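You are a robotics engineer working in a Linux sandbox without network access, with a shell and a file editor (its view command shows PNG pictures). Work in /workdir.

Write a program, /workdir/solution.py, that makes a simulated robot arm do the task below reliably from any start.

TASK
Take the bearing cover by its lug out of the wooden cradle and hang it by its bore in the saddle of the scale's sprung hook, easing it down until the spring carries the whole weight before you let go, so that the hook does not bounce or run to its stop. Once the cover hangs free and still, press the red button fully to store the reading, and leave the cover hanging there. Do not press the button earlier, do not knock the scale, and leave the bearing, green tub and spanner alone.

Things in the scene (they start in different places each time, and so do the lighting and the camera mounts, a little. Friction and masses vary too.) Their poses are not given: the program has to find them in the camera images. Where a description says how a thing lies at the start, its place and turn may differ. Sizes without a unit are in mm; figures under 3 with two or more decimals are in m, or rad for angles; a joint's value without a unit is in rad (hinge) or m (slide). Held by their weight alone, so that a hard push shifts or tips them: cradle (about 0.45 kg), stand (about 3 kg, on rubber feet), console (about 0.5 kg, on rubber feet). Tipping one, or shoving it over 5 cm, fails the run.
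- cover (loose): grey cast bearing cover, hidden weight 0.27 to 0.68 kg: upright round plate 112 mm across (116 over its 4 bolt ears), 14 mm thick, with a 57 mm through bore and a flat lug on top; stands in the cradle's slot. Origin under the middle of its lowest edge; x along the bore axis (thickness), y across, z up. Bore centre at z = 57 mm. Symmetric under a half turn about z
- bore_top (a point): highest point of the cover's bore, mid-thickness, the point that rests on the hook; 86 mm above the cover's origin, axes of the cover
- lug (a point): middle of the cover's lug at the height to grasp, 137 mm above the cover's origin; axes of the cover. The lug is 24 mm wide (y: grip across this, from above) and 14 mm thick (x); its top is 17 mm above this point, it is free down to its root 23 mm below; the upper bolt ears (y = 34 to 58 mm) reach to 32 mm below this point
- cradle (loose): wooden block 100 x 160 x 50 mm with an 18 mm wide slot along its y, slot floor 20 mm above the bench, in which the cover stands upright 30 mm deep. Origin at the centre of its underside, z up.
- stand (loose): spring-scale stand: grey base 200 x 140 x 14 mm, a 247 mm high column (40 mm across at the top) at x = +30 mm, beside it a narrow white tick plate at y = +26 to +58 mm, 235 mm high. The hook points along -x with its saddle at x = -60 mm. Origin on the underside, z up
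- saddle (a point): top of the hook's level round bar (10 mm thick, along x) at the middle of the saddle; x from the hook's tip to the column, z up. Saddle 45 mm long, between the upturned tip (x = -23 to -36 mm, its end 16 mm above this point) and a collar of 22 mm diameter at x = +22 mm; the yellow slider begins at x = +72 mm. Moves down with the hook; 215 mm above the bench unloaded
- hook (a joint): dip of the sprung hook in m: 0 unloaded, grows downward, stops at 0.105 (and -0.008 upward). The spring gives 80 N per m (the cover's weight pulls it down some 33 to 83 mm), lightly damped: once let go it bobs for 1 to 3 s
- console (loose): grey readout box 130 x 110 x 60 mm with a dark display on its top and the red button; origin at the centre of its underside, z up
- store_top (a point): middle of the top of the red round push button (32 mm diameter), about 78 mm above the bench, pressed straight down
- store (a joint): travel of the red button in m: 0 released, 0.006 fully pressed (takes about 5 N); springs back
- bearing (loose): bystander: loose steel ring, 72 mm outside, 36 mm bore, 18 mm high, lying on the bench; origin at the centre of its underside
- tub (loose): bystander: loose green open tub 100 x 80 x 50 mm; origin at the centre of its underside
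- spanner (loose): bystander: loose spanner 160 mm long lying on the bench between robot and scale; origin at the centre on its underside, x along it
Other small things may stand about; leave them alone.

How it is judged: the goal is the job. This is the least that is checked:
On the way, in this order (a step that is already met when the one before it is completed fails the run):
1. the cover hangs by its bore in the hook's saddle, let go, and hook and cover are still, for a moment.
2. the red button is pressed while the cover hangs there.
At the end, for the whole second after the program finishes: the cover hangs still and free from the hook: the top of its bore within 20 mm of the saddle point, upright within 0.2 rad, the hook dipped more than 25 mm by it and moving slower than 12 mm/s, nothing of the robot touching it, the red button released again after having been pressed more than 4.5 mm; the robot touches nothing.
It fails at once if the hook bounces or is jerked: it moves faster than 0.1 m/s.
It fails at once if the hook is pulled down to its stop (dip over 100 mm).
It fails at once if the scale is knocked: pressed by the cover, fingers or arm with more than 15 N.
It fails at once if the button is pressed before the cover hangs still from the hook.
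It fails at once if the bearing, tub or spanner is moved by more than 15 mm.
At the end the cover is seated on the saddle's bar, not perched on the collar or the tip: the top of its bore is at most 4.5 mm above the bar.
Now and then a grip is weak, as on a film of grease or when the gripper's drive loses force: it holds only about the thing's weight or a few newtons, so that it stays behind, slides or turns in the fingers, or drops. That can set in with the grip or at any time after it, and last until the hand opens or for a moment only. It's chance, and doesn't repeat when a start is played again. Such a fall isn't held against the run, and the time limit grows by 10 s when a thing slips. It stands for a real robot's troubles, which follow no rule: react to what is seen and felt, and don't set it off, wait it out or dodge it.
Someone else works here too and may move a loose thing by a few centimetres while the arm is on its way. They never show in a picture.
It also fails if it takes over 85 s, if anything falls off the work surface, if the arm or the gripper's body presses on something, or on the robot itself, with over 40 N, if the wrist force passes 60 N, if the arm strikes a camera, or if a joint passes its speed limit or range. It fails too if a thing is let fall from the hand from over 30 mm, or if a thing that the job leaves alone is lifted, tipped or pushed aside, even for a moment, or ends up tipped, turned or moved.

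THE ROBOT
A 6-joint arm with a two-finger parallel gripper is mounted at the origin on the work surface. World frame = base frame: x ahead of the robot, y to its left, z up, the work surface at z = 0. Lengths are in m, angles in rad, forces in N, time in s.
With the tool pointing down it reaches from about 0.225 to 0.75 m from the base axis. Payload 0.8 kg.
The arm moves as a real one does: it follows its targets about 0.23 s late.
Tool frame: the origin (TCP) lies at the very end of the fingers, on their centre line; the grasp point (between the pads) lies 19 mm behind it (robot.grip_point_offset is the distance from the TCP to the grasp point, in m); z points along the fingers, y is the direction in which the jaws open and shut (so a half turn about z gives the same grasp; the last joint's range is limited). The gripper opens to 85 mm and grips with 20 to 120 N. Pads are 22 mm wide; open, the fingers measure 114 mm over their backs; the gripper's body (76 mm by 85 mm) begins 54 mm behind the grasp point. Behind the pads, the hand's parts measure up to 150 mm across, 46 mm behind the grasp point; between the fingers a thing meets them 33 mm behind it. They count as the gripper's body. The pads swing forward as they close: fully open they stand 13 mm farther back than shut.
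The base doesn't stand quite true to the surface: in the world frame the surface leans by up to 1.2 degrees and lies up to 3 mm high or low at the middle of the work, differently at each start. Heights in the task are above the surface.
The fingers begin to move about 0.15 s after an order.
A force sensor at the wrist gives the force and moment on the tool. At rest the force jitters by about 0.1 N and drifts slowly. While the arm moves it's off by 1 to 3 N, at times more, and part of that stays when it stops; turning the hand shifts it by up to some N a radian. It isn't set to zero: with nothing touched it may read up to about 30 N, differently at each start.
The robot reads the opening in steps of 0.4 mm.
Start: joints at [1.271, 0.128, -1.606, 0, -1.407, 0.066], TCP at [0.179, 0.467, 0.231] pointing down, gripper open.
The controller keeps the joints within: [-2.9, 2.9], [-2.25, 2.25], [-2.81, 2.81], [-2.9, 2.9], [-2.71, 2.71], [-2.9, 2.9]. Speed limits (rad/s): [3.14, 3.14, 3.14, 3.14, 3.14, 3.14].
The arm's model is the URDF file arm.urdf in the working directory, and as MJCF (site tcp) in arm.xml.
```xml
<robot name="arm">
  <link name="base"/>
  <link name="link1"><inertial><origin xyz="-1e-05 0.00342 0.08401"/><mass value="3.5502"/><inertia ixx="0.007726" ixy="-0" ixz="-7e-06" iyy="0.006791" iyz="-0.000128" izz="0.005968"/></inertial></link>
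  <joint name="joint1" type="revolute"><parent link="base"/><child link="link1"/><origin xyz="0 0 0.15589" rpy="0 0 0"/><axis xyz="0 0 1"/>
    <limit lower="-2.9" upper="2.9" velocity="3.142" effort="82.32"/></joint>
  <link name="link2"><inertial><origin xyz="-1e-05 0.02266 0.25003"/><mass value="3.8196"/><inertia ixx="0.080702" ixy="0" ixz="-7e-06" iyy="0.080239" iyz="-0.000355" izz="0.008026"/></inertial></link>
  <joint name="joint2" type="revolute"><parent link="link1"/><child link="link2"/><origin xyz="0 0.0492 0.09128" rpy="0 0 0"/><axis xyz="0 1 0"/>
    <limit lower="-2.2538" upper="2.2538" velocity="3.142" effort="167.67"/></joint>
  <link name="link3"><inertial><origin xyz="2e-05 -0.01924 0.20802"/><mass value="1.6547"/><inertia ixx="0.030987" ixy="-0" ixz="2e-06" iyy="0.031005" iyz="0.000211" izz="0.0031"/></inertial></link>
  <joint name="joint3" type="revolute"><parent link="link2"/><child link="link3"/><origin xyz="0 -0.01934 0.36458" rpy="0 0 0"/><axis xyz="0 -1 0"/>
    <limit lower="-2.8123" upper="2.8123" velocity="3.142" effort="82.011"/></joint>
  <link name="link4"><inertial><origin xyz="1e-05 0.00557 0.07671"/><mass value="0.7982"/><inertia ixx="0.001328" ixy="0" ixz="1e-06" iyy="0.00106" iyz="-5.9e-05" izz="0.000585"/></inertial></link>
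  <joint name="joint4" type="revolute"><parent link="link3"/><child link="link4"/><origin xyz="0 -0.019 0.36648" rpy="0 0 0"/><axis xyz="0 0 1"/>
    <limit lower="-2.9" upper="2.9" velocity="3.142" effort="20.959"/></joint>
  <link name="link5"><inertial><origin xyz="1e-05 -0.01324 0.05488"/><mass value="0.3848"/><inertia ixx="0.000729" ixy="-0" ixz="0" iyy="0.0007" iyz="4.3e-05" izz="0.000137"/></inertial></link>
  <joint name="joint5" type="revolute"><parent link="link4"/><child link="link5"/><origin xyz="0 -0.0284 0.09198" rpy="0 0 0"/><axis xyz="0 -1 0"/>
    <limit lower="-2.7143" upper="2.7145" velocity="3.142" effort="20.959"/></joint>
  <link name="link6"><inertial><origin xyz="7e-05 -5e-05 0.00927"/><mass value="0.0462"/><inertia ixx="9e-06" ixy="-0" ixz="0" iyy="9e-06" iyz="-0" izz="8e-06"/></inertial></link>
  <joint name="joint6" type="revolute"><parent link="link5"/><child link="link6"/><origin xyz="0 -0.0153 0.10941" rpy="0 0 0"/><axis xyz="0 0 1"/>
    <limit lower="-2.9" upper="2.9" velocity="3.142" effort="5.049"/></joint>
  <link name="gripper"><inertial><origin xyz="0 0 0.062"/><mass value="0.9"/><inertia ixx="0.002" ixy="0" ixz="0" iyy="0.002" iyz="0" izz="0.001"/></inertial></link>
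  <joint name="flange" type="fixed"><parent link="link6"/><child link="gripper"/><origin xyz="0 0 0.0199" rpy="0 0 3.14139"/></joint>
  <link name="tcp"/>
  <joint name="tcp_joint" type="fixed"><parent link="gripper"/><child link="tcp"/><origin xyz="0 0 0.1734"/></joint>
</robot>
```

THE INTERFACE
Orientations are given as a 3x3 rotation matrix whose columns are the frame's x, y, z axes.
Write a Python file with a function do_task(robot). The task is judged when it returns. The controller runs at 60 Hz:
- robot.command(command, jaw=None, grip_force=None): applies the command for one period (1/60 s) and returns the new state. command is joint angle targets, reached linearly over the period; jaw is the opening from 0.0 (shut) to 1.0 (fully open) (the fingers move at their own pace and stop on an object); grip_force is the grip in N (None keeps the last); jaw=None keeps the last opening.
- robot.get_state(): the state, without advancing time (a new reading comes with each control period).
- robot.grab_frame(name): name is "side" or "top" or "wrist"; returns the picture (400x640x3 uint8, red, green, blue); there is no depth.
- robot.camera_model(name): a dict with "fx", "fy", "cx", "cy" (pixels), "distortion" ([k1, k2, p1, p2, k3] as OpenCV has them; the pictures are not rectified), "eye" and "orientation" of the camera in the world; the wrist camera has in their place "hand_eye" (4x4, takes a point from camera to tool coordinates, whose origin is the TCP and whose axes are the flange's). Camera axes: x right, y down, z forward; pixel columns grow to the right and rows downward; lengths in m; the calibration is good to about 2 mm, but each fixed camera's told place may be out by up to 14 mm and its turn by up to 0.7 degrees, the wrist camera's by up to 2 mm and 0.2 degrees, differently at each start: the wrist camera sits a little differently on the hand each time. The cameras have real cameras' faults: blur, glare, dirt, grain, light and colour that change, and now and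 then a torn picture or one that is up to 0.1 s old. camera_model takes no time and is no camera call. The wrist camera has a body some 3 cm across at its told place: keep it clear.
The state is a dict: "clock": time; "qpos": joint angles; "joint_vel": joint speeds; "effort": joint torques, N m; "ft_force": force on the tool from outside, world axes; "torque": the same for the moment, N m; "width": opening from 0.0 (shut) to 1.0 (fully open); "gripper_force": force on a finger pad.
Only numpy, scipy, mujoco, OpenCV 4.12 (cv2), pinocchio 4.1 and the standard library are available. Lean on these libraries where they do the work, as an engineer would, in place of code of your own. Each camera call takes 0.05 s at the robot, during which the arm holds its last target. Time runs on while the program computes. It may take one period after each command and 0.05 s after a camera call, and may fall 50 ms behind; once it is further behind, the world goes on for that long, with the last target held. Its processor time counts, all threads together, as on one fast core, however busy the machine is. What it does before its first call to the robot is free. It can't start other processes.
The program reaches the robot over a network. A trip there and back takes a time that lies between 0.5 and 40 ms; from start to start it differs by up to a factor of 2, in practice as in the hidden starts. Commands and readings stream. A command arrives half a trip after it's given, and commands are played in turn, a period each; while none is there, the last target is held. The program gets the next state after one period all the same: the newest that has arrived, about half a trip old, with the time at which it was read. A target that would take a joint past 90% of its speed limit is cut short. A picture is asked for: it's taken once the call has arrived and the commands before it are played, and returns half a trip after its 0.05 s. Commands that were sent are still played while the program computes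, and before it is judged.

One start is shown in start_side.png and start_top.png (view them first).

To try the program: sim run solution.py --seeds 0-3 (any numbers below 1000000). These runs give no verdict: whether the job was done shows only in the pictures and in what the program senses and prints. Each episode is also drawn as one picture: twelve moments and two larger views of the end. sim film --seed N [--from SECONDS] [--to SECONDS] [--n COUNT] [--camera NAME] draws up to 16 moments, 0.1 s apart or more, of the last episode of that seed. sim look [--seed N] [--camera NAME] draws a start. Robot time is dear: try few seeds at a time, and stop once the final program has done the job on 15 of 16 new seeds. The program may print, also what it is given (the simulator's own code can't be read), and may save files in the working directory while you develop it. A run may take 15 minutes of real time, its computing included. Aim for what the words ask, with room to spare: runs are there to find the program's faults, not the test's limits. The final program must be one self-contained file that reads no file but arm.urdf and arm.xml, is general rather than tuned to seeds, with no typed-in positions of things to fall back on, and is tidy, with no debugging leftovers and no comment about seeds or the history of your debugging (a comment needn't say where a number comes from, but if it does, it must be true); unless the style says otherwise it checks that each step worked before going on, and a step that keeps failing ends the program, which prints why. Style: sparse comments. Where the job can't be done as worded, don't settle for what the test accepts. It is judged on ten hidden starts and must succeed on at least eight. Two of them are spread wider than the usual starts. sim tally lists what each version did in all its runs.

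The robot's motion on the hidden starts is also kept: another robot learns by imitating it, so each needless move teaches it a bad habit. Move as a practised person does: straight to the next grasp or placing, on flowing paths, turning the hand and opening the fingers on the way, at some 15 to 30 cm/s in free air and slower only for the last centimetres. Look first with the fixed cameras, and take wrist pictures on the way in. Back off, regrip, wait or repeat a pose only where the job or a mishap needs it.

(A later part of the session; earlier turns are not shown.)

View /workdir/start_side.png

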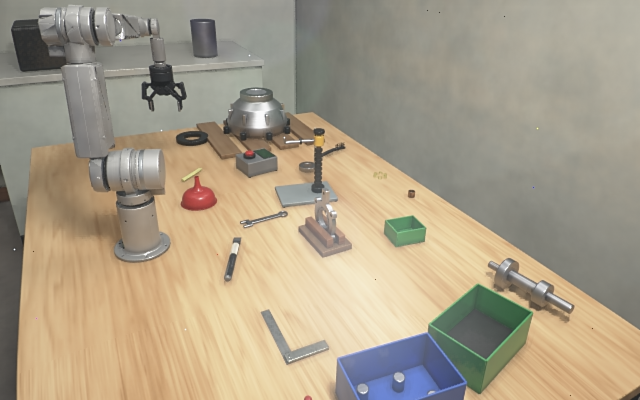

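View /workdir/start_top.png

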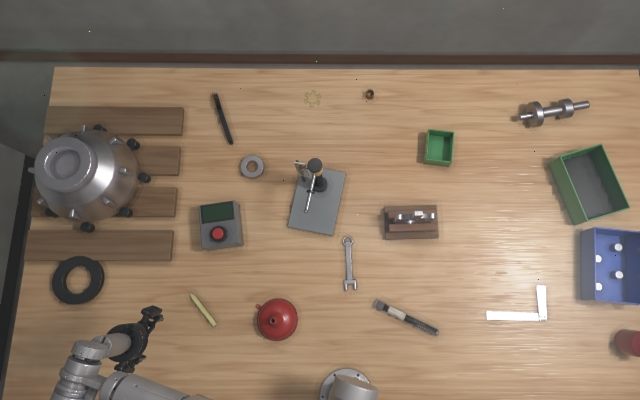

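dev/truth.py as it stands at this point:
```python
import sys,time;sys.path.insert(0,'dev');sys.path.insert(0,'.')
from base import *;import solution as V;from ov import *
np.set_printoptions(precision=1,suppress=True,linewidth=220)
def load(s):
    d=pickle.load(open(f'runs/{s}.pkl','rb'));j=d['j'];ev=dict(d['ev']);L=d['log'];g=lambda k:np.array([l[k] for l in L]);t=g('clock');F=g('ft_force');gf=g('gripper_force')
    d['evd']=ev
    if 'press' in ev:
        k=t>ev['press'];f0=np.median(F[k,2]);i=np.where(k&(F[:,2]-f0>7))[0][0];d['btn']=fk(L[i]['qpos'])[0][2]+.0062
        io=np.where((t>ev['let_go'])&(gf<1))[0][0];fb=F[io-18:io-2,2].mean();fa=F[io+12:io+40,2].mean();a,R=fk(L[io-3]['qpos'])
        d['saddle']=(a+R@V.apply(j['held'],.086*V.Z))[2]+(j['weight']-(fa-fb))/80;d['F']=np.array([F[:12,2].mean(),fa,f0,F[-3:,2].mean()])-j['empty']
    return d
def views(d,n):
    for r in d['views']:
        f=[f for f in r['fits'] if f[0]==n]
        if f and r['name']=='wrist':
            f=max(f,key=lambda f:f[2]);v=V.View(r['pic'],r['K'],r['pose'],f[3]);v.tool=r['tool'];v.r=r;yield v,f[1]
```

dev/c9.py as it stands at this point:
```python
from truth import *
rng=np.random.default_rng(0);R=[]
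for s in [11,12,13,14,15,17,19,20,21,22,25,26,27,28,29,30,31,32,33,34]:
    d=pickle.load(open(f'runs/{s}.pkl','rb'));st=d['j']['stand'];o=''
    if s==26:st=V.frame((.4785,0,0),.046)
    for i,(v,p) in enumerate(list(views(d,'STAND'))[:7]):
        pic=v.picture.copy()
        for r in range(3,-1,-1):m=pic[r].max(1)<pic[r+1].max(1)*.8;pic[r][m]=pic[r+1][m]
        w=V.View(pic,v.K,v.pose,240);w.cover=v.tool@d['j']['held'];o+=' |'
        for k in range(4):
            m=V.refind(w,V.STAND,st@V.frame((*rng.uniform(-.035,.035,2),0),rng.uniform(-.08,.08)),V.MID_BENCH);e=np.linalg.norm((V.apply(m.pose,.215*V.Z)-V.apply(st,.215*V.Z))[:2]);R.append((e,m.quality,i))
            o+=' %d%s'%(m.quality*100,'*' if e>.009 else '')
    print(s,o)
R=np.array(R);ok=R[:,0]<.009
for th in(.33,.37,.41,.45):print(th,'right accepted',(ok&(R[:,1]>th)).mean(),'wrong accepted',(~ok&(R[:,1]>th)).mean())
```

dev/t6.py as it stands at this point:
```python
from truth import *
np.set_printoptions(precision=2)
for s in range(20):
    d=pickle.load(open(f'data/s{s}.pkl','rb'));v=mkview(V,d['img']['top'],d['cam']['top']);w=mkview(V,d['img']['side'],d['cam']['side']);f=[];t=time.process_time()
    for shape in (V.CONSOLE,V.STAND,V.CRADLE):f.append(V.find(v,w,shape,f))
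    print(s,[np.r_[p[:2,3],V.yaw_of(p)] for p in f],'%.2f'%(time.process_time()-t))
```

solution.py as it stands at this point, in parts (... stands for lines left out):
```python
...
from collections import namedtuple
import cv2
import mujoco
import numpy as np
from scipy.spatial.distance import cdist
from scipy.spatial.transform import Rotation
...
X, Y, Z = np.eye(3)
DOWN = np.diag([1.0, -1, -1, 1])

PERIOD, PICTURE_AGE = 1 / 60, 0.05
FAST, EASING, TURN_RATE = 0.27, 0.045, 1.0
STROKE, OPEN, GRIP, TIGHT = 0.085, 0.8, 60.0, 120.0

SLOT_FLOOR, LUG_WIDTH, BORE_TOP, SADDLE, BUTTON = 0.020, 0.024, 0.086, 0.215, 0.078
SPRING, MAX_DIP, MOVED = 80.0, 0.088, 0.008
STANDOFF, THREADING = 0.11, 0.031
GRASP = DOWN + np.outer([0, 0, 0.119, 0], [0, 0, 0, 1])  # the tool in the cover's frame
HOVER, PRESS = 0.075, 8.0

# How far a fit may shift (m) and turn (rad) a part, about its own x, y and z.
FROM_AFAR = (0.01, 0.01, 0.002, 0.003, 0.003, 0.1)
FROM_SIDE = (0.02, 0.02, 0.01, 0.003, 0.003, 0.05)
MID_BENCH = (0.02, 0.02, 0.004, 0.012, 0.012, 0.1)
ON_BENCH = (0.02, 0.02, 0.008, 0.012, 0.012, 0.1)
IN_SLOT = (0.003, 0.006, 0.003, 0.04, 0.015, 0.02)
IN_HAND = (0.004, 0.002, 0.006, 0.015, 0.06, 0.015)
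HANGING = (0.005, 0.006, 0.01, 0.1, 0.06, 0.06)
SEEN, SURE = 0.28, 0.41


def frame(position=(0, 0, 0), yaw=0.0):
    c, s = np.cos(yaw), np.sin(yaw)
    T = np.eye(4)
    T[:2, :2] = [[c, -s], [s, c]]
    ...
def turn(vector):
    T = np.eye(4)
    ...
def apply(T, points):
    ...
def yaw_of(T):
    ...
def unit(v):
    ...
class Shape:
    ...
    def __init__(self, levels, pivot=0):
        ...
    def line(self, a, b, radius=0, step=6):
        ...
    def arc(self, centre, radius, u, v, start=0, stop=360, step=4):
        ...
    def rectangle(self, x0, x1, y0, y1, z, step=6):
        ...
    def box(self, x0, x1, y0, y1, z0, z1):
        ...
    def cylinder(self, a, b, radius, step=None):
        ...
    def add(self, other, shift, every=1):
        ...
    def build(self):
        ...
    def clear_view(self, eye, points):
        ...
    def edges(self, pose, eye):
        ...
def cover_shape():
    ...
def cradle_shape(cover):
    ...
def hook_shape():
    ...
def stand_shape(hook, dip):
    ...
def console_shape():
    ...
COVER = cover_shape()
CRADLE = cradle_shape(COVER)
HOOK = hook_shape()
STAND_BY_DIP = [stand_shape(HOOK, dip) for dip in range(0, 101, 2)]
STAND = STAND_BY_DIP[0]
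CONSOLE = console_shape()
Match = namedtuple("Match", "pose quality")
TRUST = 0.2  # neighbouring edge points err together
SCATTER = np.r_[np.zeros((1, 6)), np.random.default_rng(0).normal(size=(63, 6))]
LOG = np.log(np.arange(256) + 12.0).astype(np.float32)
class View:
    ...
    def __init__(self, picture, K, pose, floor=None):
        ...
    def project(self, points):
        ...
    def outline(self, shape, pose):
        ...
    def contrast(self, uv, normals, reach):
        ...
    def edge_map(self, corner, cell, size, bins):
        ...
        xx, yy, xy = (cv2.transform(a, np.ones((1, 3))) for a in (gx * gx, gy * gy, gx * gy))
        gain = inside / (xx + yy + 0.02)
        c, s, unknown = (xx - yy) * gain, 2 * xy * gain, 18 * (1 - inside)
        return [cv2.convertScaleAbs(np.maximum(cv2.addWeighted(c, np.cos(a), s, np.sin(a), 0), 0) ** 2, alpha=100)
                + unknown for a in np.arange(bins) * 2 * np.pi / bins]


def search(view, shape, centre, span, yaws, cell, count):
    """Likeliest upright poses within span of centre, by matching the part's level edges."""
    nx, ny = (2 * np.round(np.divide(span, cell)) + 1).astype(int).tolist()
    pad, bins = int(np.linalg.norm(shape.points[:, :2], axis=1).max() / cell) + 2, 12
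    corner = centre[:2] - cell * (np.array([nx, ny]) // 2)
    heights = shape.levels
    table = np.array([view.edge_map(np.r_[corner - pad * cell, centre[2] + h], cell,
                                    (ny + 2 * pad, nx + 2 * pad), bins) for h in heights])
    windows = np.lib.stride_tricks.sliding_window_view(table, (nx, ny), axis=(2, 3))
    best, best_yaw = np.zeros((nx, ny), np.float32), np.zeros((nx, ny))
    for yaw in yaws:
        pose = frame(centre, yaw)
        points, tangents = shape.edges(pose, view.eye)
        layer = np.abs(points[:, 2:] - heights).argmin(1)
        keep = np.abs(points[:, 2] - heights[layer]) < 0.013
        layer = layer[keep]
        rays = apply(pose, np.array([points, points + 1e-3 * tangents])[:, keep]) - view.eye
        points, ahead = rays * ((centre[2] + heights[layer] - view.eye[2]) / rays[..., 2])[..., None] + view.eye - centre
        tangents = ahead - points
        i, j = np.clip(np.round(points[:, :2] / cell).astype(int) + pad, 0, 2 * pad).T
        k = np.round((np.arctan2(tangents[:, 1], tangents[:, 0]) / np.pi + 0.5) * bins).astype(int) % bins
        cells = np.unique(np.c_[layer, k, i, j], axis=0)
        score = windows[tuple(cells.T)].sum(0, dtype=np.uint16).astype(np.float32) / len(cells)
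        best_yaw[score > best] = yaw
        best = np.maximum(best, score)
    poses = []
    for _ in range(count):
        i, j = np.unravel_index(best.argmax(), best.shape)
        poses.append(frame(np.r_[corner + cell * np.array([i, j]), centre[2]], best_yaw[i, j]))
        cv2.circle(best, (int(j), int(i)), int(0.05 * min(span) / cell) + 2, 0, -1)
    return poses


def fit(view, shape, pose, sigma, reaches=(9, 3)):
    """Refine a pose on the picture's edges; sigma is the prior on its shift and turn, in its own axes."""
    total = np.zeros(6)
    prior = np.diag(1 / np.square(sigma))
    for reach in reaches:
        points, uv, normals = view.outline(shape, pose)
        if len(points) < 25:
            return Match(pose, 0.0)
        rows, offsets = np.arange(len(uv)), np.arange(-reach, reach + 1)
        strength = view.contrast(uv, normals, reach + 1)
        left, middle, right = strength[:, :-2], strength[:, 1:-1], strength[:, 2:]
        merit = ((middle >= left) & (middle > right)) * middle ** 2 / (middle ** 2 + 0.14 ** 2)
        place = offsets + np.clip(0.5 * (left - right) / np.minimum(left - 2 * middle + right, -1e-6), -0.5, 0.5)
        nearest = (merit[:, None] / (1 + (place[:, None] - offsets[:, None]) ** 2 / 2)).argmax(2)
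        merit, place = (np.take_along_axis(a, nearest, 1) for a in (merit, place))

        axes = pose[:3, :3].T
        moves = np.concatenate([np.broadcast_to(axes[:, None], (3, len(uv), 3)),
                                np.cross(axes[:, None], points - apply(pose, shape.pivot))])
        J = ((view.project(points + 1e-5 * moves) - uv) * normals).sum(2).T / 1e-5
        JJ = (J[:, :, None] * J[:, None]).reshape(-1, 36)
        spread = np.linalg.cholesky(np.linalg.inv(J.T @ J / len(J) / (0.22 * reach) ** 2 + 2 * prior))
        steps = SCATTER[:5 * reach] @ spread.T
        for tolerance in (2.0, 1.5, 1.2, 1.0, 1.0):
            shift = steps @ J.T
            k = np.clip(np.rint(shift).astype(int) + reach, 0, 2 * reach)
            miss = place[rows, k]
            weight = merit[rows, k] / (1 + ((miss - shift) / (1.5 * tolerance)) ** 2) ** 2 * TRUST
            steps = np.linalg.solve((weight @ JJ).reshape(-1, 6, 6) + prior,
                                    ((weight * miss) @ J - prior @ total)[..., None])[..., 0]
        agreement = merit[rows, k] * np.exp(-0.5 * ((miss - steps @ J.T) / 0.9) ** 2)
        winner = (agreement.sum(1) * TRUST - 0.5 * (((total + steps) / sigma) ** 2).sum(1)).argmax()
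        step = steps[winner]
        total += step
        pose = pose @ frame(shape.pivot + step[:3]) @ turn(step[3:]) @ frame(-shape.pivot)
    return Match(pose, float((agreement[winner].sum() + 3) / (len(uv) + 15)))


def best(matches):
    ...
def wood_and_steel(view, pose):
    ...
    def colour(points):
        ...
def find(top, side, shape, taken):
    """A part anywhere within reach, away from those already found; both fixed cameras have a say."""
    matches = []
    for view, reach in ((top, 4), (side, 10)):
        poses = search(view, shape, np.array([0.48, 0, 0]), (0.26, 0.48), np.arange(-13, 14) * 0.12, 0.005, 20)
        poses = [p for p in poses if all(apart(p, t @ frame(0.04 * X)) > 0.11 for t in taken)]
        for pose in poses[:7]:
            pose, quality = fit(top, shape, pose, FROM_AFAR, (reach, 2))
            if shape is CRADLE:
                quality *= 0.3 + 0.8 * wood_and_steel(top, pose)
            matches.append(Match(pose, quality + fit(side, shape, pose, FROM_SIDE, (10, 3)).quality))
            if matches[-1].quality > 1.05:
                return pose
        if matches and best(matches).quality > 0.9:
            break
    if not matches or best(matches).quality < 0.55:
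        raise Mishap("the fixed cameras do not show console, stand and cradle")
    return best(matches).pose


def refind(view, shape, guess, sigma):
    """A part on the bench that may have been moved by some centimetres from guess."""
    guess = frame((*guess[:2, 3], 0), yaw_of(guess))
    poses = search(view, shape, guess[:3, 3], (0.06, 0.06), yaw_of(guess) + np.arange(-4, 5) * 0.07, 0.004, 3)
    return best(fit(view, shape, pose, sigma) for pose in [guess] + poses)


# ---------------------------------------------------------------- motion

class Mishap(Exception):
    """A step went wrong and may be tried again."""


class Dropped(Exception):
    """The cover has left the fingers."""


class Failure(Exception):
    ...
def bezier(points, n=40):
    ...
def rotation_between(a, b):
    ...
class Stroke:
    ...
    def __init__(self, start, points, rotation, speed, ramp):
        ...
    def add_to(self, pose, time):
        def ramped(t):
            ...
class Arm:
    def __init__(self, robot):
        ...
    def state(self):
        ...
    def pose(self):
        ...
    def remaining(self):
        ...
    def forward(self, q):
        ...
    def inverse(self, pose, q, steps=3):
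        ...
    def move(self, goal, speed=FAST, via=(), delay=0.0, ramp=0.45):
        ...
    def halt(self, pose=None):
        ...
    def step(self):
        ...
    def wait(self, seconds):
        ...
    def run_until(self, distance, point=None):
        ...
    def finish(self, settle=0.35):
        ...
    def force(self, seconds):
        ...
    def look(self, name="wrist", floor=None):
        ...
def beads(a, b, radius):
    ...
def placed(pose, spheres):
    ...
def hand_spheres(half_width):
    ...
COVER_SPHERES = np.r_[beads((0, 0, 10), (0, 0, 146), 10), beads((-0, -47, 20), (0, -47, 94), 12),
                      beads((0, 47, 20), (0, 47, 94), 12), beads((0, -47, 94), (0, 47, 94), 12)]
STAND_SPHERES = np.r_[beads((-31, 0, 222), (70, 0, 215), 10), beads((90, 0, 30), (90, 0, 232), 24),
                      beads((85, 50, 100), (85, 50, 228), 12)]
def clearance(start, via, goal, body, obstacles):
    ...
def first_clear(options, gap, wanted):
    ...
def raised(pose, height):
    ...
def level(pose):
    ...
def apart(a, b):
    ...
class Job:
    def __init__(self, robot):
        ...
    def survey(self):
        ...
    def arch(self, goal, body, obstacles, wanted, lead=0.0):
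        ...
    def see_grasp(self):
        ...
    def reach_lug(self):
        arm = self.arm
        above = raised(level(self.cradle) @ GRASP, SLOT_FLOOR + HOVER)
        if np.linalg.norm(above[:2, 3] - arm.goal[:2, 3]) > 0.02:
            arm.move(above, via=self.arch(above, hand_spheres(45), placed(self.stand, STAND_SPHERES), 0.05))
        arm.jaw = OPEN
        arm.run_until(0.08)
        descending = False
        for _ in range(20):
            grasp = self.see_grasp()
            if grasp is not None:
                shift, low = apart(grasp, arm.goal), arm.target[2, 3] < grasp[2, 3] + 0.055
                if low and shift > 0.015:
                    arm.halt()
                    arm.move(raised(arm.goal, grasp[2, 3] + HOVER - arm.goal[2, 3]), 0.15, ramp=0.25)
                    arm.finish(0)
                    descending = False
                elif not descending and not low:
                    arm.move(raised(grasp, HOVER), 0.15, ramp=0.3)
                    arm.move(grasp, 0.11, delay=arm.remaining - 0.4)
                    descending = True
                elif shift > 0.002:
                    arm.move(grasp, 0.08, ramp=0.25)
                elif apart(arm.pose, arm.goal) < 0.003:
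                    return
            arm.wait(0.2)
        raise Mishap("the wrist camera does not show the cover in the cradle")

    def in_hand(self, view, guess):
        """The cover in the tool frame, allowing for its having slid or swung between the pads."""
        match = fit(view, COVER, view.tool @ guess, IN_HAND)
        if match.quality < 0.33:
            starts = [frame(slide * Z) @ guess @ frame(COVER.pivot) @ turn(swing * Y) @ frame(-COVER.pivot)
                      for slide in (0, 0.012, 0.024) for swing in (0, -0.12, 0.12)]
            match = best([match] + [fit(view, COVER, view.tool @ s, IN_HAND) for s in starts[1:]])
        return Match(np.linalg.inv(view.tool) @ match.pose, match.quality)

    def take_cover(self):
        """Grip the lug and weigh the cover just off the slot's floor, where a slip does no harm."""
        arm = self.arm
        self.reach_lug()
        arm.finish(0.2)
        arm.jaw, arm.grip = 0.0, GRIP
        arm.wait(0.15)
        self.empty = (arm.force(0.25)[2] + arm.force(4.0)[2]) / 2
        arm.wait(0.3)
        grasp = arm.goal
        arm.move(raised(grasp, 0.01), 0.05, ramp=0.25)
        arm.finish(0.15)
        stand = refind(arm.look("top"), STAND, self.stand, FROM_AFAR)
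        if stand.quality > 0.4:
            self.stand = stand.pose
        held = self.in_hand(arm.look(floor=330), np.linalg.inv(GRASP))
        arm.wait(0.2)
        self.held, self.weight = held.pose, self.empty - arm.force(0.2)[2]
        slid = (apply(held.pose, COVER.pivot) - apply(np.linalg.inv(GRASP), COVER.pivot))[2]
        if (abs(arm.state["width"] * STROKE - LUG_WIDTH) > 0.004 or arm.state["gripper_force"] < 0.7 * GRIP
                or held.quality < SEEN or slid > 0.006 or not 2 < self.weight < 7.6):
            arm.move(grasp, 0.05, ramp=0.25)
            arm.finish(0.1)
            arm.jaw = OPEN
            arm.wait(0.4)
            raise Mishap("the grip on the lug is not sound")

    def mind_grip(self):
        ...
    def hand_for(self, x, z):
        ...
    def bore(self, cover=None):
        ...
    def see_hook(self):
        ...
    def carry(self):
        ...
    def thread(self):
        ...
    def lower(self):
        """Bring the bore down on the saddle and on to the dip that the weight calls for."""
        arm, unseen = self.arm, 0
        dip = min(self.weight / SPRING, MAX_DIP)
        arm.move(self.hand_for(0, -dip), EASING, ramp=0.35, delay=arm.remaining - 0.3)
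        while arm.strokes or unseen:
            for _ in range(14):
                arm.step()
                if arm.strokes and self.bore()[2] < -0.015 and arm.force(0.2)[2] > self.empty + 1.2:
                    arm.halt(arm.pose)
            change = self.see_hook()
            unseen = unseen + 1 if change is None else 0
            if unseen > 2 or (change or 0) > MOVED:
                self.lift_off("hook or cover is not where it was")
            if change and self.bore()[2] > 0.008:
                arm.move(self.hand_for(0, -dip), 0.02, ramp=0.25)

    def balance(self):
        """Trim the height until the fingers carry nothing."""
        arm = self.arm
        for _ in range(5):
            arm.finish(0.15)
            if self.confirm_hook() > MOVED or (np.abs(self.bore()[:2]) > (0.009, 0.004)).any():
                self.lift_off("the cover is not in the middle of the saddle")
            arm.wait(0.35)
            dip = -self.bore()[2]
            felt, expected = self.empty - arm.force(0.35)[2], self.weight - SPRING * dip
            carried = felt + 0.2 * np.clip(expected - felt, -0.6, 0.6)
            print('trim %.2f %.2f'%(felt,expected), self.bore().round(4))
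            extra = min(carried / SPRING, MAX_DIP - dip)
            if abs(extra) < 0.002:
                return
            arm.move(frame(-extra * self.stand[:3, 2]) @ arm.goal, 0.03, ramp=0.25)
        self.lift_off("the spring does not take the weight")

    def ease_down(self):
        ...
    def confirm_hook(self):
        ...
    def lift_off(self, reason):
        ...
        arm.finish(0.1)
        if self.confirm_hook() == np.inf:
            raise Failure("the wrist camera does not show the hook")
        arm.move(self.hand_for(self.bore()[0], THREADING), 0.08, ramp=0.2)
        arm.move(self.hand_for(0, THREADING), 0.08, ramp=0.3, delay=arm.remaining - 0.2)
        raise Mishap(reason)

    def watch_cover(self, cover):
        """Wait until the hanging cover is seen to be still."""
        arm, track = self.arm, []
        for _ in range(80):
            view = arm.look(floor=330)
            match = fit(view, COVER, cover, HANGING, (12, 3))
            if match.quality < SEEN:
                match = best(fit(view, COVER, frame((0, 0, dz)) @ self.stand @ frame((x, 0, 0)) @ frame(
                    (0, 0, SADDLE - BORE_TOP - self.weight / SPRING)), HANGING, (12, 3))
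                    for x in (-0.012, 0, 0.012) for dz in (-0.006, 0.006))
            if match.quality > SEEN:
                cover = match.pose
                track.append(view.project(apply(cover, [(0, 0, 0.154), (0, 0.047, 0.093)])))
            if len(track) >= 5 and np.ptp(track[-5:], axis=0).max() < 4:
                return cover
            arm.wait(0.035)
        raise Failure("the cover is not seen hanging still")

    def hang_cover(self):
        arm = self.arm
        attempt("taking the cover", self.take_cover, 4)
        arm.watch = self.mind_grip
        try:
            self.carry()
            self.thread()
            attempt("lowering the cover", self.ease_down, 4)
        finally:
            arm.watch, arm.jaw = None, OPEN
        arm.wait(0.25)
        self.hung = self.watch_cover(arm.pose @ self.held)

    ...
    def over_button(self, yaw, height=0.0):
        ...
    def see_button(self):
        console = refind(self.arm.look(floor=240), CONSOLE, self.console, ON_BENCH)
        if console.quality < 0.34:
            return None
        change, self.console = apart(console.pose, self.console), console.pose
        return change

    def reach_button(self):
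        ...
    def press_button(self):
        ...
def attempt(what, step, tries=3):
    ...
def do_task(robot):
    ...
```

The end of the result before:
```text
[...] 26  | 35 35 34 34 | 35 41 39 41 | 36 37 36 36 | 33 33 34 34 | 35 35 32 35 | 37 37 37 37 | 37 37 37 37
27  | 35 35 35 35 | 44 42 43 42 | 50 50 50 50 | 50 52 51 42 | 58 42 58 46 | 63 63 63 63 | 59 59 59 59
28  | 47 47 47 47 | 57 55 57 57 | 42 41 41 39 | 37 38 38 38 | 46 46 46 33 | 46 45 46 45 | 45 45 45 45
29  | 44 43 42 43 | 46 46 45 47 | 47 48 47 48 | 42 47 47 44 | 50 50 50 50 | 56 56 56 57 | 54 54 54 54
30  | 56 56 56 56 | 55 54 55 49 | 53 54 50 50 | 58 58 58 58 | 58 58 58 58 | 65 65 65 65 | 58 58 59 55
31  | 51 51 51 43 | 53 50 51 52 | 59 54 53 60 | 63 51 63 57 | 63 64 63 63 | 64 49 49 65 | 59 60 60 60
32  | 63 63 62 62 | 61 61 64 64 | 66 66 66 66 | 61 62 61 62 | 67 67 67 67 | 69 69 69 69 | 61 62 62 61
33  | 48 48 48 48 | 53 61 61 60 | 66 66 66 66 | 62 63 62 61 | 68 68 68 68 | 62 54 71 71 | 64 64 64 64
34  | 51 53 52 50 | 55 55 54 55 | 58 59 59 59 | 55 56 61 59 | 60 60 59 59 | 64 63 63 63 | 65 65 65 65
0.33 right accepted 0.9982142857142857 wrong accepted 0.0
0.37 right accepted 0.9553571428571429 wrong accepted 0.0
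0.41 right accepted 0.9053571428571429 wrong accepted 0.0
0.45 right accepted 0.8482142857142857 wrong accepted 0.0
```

```bash
cd /workdir; python - <<'E'
s=open('solution.py').read()
s=s.replace("int(0.05 * min(span) / cell) + 2, 0, -1","round(spacing / cell), 0, -1").replace("yaws, cell, count):","yaws, cell, count, spacing):").replace("0.12, 0.005, 20)","0.12, 0.005, 20, 0.03)")
a=s.index("def refind");b=s.index("\n\n\n# ---------------------------------------------------------------- motion")
s=s[:a]+'''def refind(view, shape, guess, sigma):
    """A part on the bench that may have been moved by some centimetres from guess."""
    flat = frame((*guess[:2, 3], 0), yaw_of(guess))
    lean = np.linalg.inv(flat) @ guess
    poses = search(view, shape, guess[:3, 3], (0.06, 0.06), yaw_of(guess) + np.arange(-4, 5) * 0.07, 0.004, 3, 0.008)
    poses = [guess] + [frame((*p[:2, 3], 0), yaw_of(p)) @ lean for p in poses]
    return best(fit(view, shape, p, sigma, off=np.r_[lean[:3, 3], rotation_between(np.eye(4), lean)]) for p in poses)'''+s[b:]
s=s.replace('''def fit(view, shape, pose, sigma, reaches=(9, 3)):
    """Refine a pose on the picture's edges; sigma is the prior on its shift and turn, in its own axes."""
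    total = np.zeros(6)''','''def fit(view, shape, pose, sigma, reaches=(9, 3), off=(0,) * 6):
    """Refine a pose on the picture's edges. The prior has spread sigma, and pose starts off its centre."""
    total = np.array(off, float)''')
s=s.replace("SEEN, SURE = 0.28, 0.41","SEEN, SURE = 0.27, 0.32").replace("console.quality < 0.34","console.quality < SURE").replace("if match.quality < 0.33:","if match.quality < SURE:")
s=s.replace("SPRING, MAX_DIP, MOVED = 80.0, 0.088, 0.008","SPRING, DRAG, MAX_DIP, MOVED = 80.0, 0.15, 0.088, 0.008")
s=s.replace("dip = min(self.weight / SPRING, MAX_DIP)","dip = min((self.weight - DRAG) / SPRING, MAX_DIP)").replace('''        arm = self.arm
        for _ in range(5):
            arm.finish(0.15)''','''        arm, extra = self.arm, 0.0
        for _ in range(5):
            arm.finish(0.15)''').replace("felt, expected = self.empty - arm.force(0.35)[2], self.weight - SPRING * dip","felt = self.empty - arm.force(0.35)[2] - 2 * DRAG * (extra < 0)  # the guide's drag turns with the hook\n            expected = self.weight - DRAG - SPRING * dip")
open('solution.py','w').write(s)
E
cat > dev/slip.py <<'E'
from truth import *
import glob
for f in sorted(glob.glob('runs/*.pkl')):
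    d=pickle.load(open(f,'rb'));ev=dict(d['ev']);L=d['log']
    if 'carry' not in ev or 'watch_cover' not in ev:continue
    gf=np.array([l['gripper_force'] for l in L if ev['carry']-.8<l['clock']<ev['watch_cover']-.3]);z=[V.apply(np.linalg.inv(v.tool)@p,V.COVER.pivot)[2] for v,p in views(d,'COVER') if ev['carry']-.6<v.r['t']<ev['watch_cover']-.3]
    print(f[5:-4],'%.0f-%.0f dz%.1f'%(gf.min(),gf.max(),np.ptp(z)*1e3),end=' | ')
E
export OPENBLAS_NUM_THREADS=1; python dev/slip.py; python dev/c9.py | tail -4; python dev/t6.py | cut -c1-140 | sed 's/array//g' | sed -n '2p;12p;13p'
```

```text
10 60-61 dz1.0 | 11 60-60 dz0.7 | 12 60-61 dz1.2 | 13 59-60 dz0.7 | 14 60-61 dz1.0 | 15 60-61 dz1.1 | 16 60-61 dz1.4 | 17 59-60 dz1.2 | 18 59-60 dz0.6 | 19 59-61 dz1.1 | 20 60-60 dz1.7 | 21 60-61 dz0.5 | 22 59-60 dz0.9 | 23 59-61 dz1.3 | 24 59-60 dz1.8 | 25 59-61 dz1.4 | 27 59-60 dz0.8 | 28 59-59 dz3.0 | 29 59-60 dz1.0 | 3 59-61 dz1.0 | 30 60-60 dz0.9 | 31 59-60 dz0.8 | 32 60-60 dz1.8 | 33 60-61 dz1.7 | 34 59-60 dz5.3 | 4 60-61 dz0.4 | 5 59-60 dz1.1 | 7 59-60 dz1.1 | 8 59-60 dz0.4 | 9 60-61 dz1.4 | 0.33 right accepted 0.9964285714285714 wrong accepted 0.0017857142857142857
0.37 right accepted 0.9482142857142857 wrong accepted 0.0017857142857142857
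0.41 right accepted 0.9017857142857143 wrong accepted 0.0017857142857142857
0.45 right accepted 0.85 wrong accepted 0.0017857142857142857
1 [([ 0.56, -0.3 ,  0.05]), ([ 0.58,  0.1 , -0.1 ]), ([ 0.44,  0.28, -0.13])] 0.30
11 [([0.31, 0.3 , 0.33]), ([0.58, 0.05, 0.18]), ([ 0.36, -0.19, -0.26])] 0.32
12 [([ 0.59, -0.2 , -0.44]), ([ 0.61, -0.04, -0.33]), ([ 0.53,  0.28, -0.54])] 0.19
```

```bash
cd /workdir; python dev/show.py 34 9 15| cut -c1-220; python dev/show.py 28 5 14 | cut -c1-120|grep -o '^[0-9.]*\|q0...\|hand.*' | paste -s; python dev/show.py 34 >/dev/null
```

View /workdir/m.png

```text
survey@0.0 hang_cover@0.1 take_cover@0.1 reach_lug@0.1 carry@5.1 thread@7.2 ease_down@8.1 lower@8.1 balance@11.1 confirm_hook@11.2 confirm_hook@12.2 confirm_hook@13.2 watch_cover@13.8 reach_button@14.5 press_button@15.8
9.26 wrist | COVER q0.51 [ 0.4788 -0.0143  0.2563] [0.003 0.012 0.163] hand [ -1.4  -1.  -14.8] | LOADED q0.66 [ 0.4783 -0.0141  0.2106] [-0.001  0.009  0.16 ]
9.56 wrist | COVER q0.50 [ 0.4786 -0.0144  0.2425] [0.001 0.009 0.162] hand [ -1.5  -0.9 -14.4] | LOADED q0.62 [ 0.4783 -0.0141  0.2114] [-0.002  0.011  0.161]
9.86 wrist | COVER q0.51 [ 0.4783 -0.0145  0.2287] [0.001 0.004 0.162] hand [ -1.8  -0.8 -14.1] | LOADED q0.61 [ 0.4784 -0.0137  0.2137] [-0.008  0.007  0.167]
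10.16 wrist | COVER q0.51 [ 0.4771 -0.0154  0.2136] [ 0.009 -0.018  0.159] hand [ -3.1  -0.  -12.5] | LOADED q0.60 [ 0.4768 -0.0146  0.2095] [-0.001 -0.001  0.165]
10.46 wrist | COVER q0.52 [ 0.4762 -0.0162  0.1983] [ 0.011 -0.026  0.158] hand [ -4.1   0.6 -10.8] | LOADED q0.56 [ 0.4771 -0.0139  0.2138] [-0.004 -0.     0.155]
10.75 wrist | COVER q0.52 [ 0.4762 -0.0161  0.1854] [ 0.015 -0.026  0.156] hand [ -4.1   0.5 -10.9] | LOADED q0.56 [ 0.4765 -0.0145  0.2108] [-0.     0.002  0.162]
11.05 wrist | COVER q0.53 [ 0.4763 -0.016   0.176 ] [ 0.018 -0.025  0.154] hand [ -4.    0.5 -11.1] | LOADED q0.58 [ 0.4765 -0.0135  0.2138] [-0.007 -0.009  0.159]
11.27 wrist | COVER q0.53 [ 0.4761 -0.0161  0.1742] [ 0.024 -0.027  0.152] hand [ -4.1   0.5 -10.8] | LOADED q0.59 [ 0.4767 -0.0141  0.2124] [-0.003  0.001  0.159]
12.30 wrist | COVER q0.52 [ 0.4761 -0.0161  0.1788] [ 0.022 -0.027  0.152] hand [ -4.1   0.5 -10.8] | LOADED q0.57 [ 0.4765 -0.0142  0.2126] [-0.002 -0.     0.159]
13.23 wrist | COVER q0.53 [ 0.476  -0.0161  0.1774] [ 0.022 -0.029  0.152] hand [ -4.2   0.5 -10.8] | LOADED q0.59 [ 0.4767 -0.0133  0.2142] [-0.009 -0.008  0.161]
13.90 wrist | COVER q0.53 [ 0.4763 -0.0159  0.1784] [ 0.032 -0.026  0.154] hand [ -4.   -0.3 -13. ]
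14.00 wrist | COVER q0.53 [ 0.4777 -0.0154  0.18  ] [ 0.027 -0.006  0.162] hand [ -2.6  -0.6 -14.6]
14.10 wrist | COVER q0.54 [ 0.4768 -0.0154  0.1778] [ 0.021 -0.022  0.158] hand [ -3.5  -0.8 -12.4]
14.20 wrist | COVER q0.54 [ 0.4767 -0.0147  0.1767] [ 0.009 -0.02   0.158] hand [ -3.4  -1.5 -11.3]
14.30 wrist | COVER q0.54 [ 0.4767 -0.0148  0.1766] [ 0.013 -0.02   0.157] hand [ -3.5  -1.4 -11.2]
14.40 wrist | COVER q0.54 [ 0.477  -0.0151  0.1778] [ 0.019 -0.018  0.159] hand [ -3.2  -1.  -12.4]
14.50 wrist | COVER q0.55 [ 0.4772 -0.0154  0.1786] [ 0.023 -0.016  0.159] hand [ -3.1  -0.8 -13.3]
6.08	q0.60	6.15	q0.41	hand [ -1.8  -0.9 -15.2]	7.85	q0.30	hand [ -3.   -0.4 -13.7] | STAND q0.61 [ 0.654	8.01	q0.42	hand [ -3.1  -0.4 -13.5] | STAND q0.65 [ 0.654	8.22	q0.30	hand [ -3.1  -0.2 -13.5] | STAND q0.47 [ 0.654	8.49	q0.41	hand [ -3.5  -0.1 -12.9] | STAND q0.41 [ 0.654	8.71	q0.42	hand [ -3.6   0.  -12.6] | STAND q0.49 [ 0.649	8.93	q0.41	hand [ -3.8   0.1 -12.4] | STAND q0.48 [ 0.6497 -	9.13	q0.41	hand [ -3.8   0.1 -12.4] | STAND q0.48 [ 0.648	9.43	q0.40	hand [ -3.8   0.1 -12.4] | STAND q0.55 [ 0.648	9.73	q0.40	hand [ -3.9   0.2 -12.2] | STAND q0.54 [ 0.647	10.03	q0.42	hand [ -3.9   0.2 -12.2] | STAND q0.56 [ 0.64	10.32	q0.42	hand [ -3.8   0.2 -12.4] | LOADED q0.51 [ 0.6	10.62	q0.43	hand [ -3.6   0.1 -12.7] | LOADED q0.59 [ 0.6	10.92	q0.42	hand [ -3.6   0.1 -12.7] | LOADED q0.62 [ 0.6	11.22	q0.42	hand [ -3.5   0.  -12.8] | LOADED q0.62 [ 0.6	11.52	q0.42	hand [ -3.7   0.1 -12.6] | LOADED q0.61 [ 0.6	11.82	q0.42	hand [ -3.7   0.1 -12.5] | LOADED q0.58 [ 0.6	12.03	q0.42	hand [ -3.7   0.1 -12.5] | LOADED q0.58 [ 0.6	12.69	q0.39	hand [ -5.9  -0.2 -14.9]	12.79	q0.43	hand [ -5.1   1.7 -11.6]	12.89	q0.46	hand [ -5.    1.3 -10. ]	12.98	q0.46	hand [ -3.6  -0.1 -10.5]	13.08	q0.45	hand [ -4.9  -0.9 -12.1]	13.18	q0.46	hand [ -4.8   0.3 -12. ]	13.28	q0.46	hand [ -5.    0.9 -12.4]	13.38	q0.47	hand [ -3.9   1.1 -11.7]	13.47	q0.47	hand [ -4.3  -0.1 -11.4]	13.57	q0.46	hand [ -3.9  -0.6 -11.6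]	13.67	q0.47	hand [ -4.2  -0.1 -12.4]	13.76	q0.47	hand [ -4.4   0.9 -12.5]	13.86	q0.47	hand [ -4.2   0.9 -12.2]	13.96	q0.47	hand [ -4.2  -0.1 -11.9]
```

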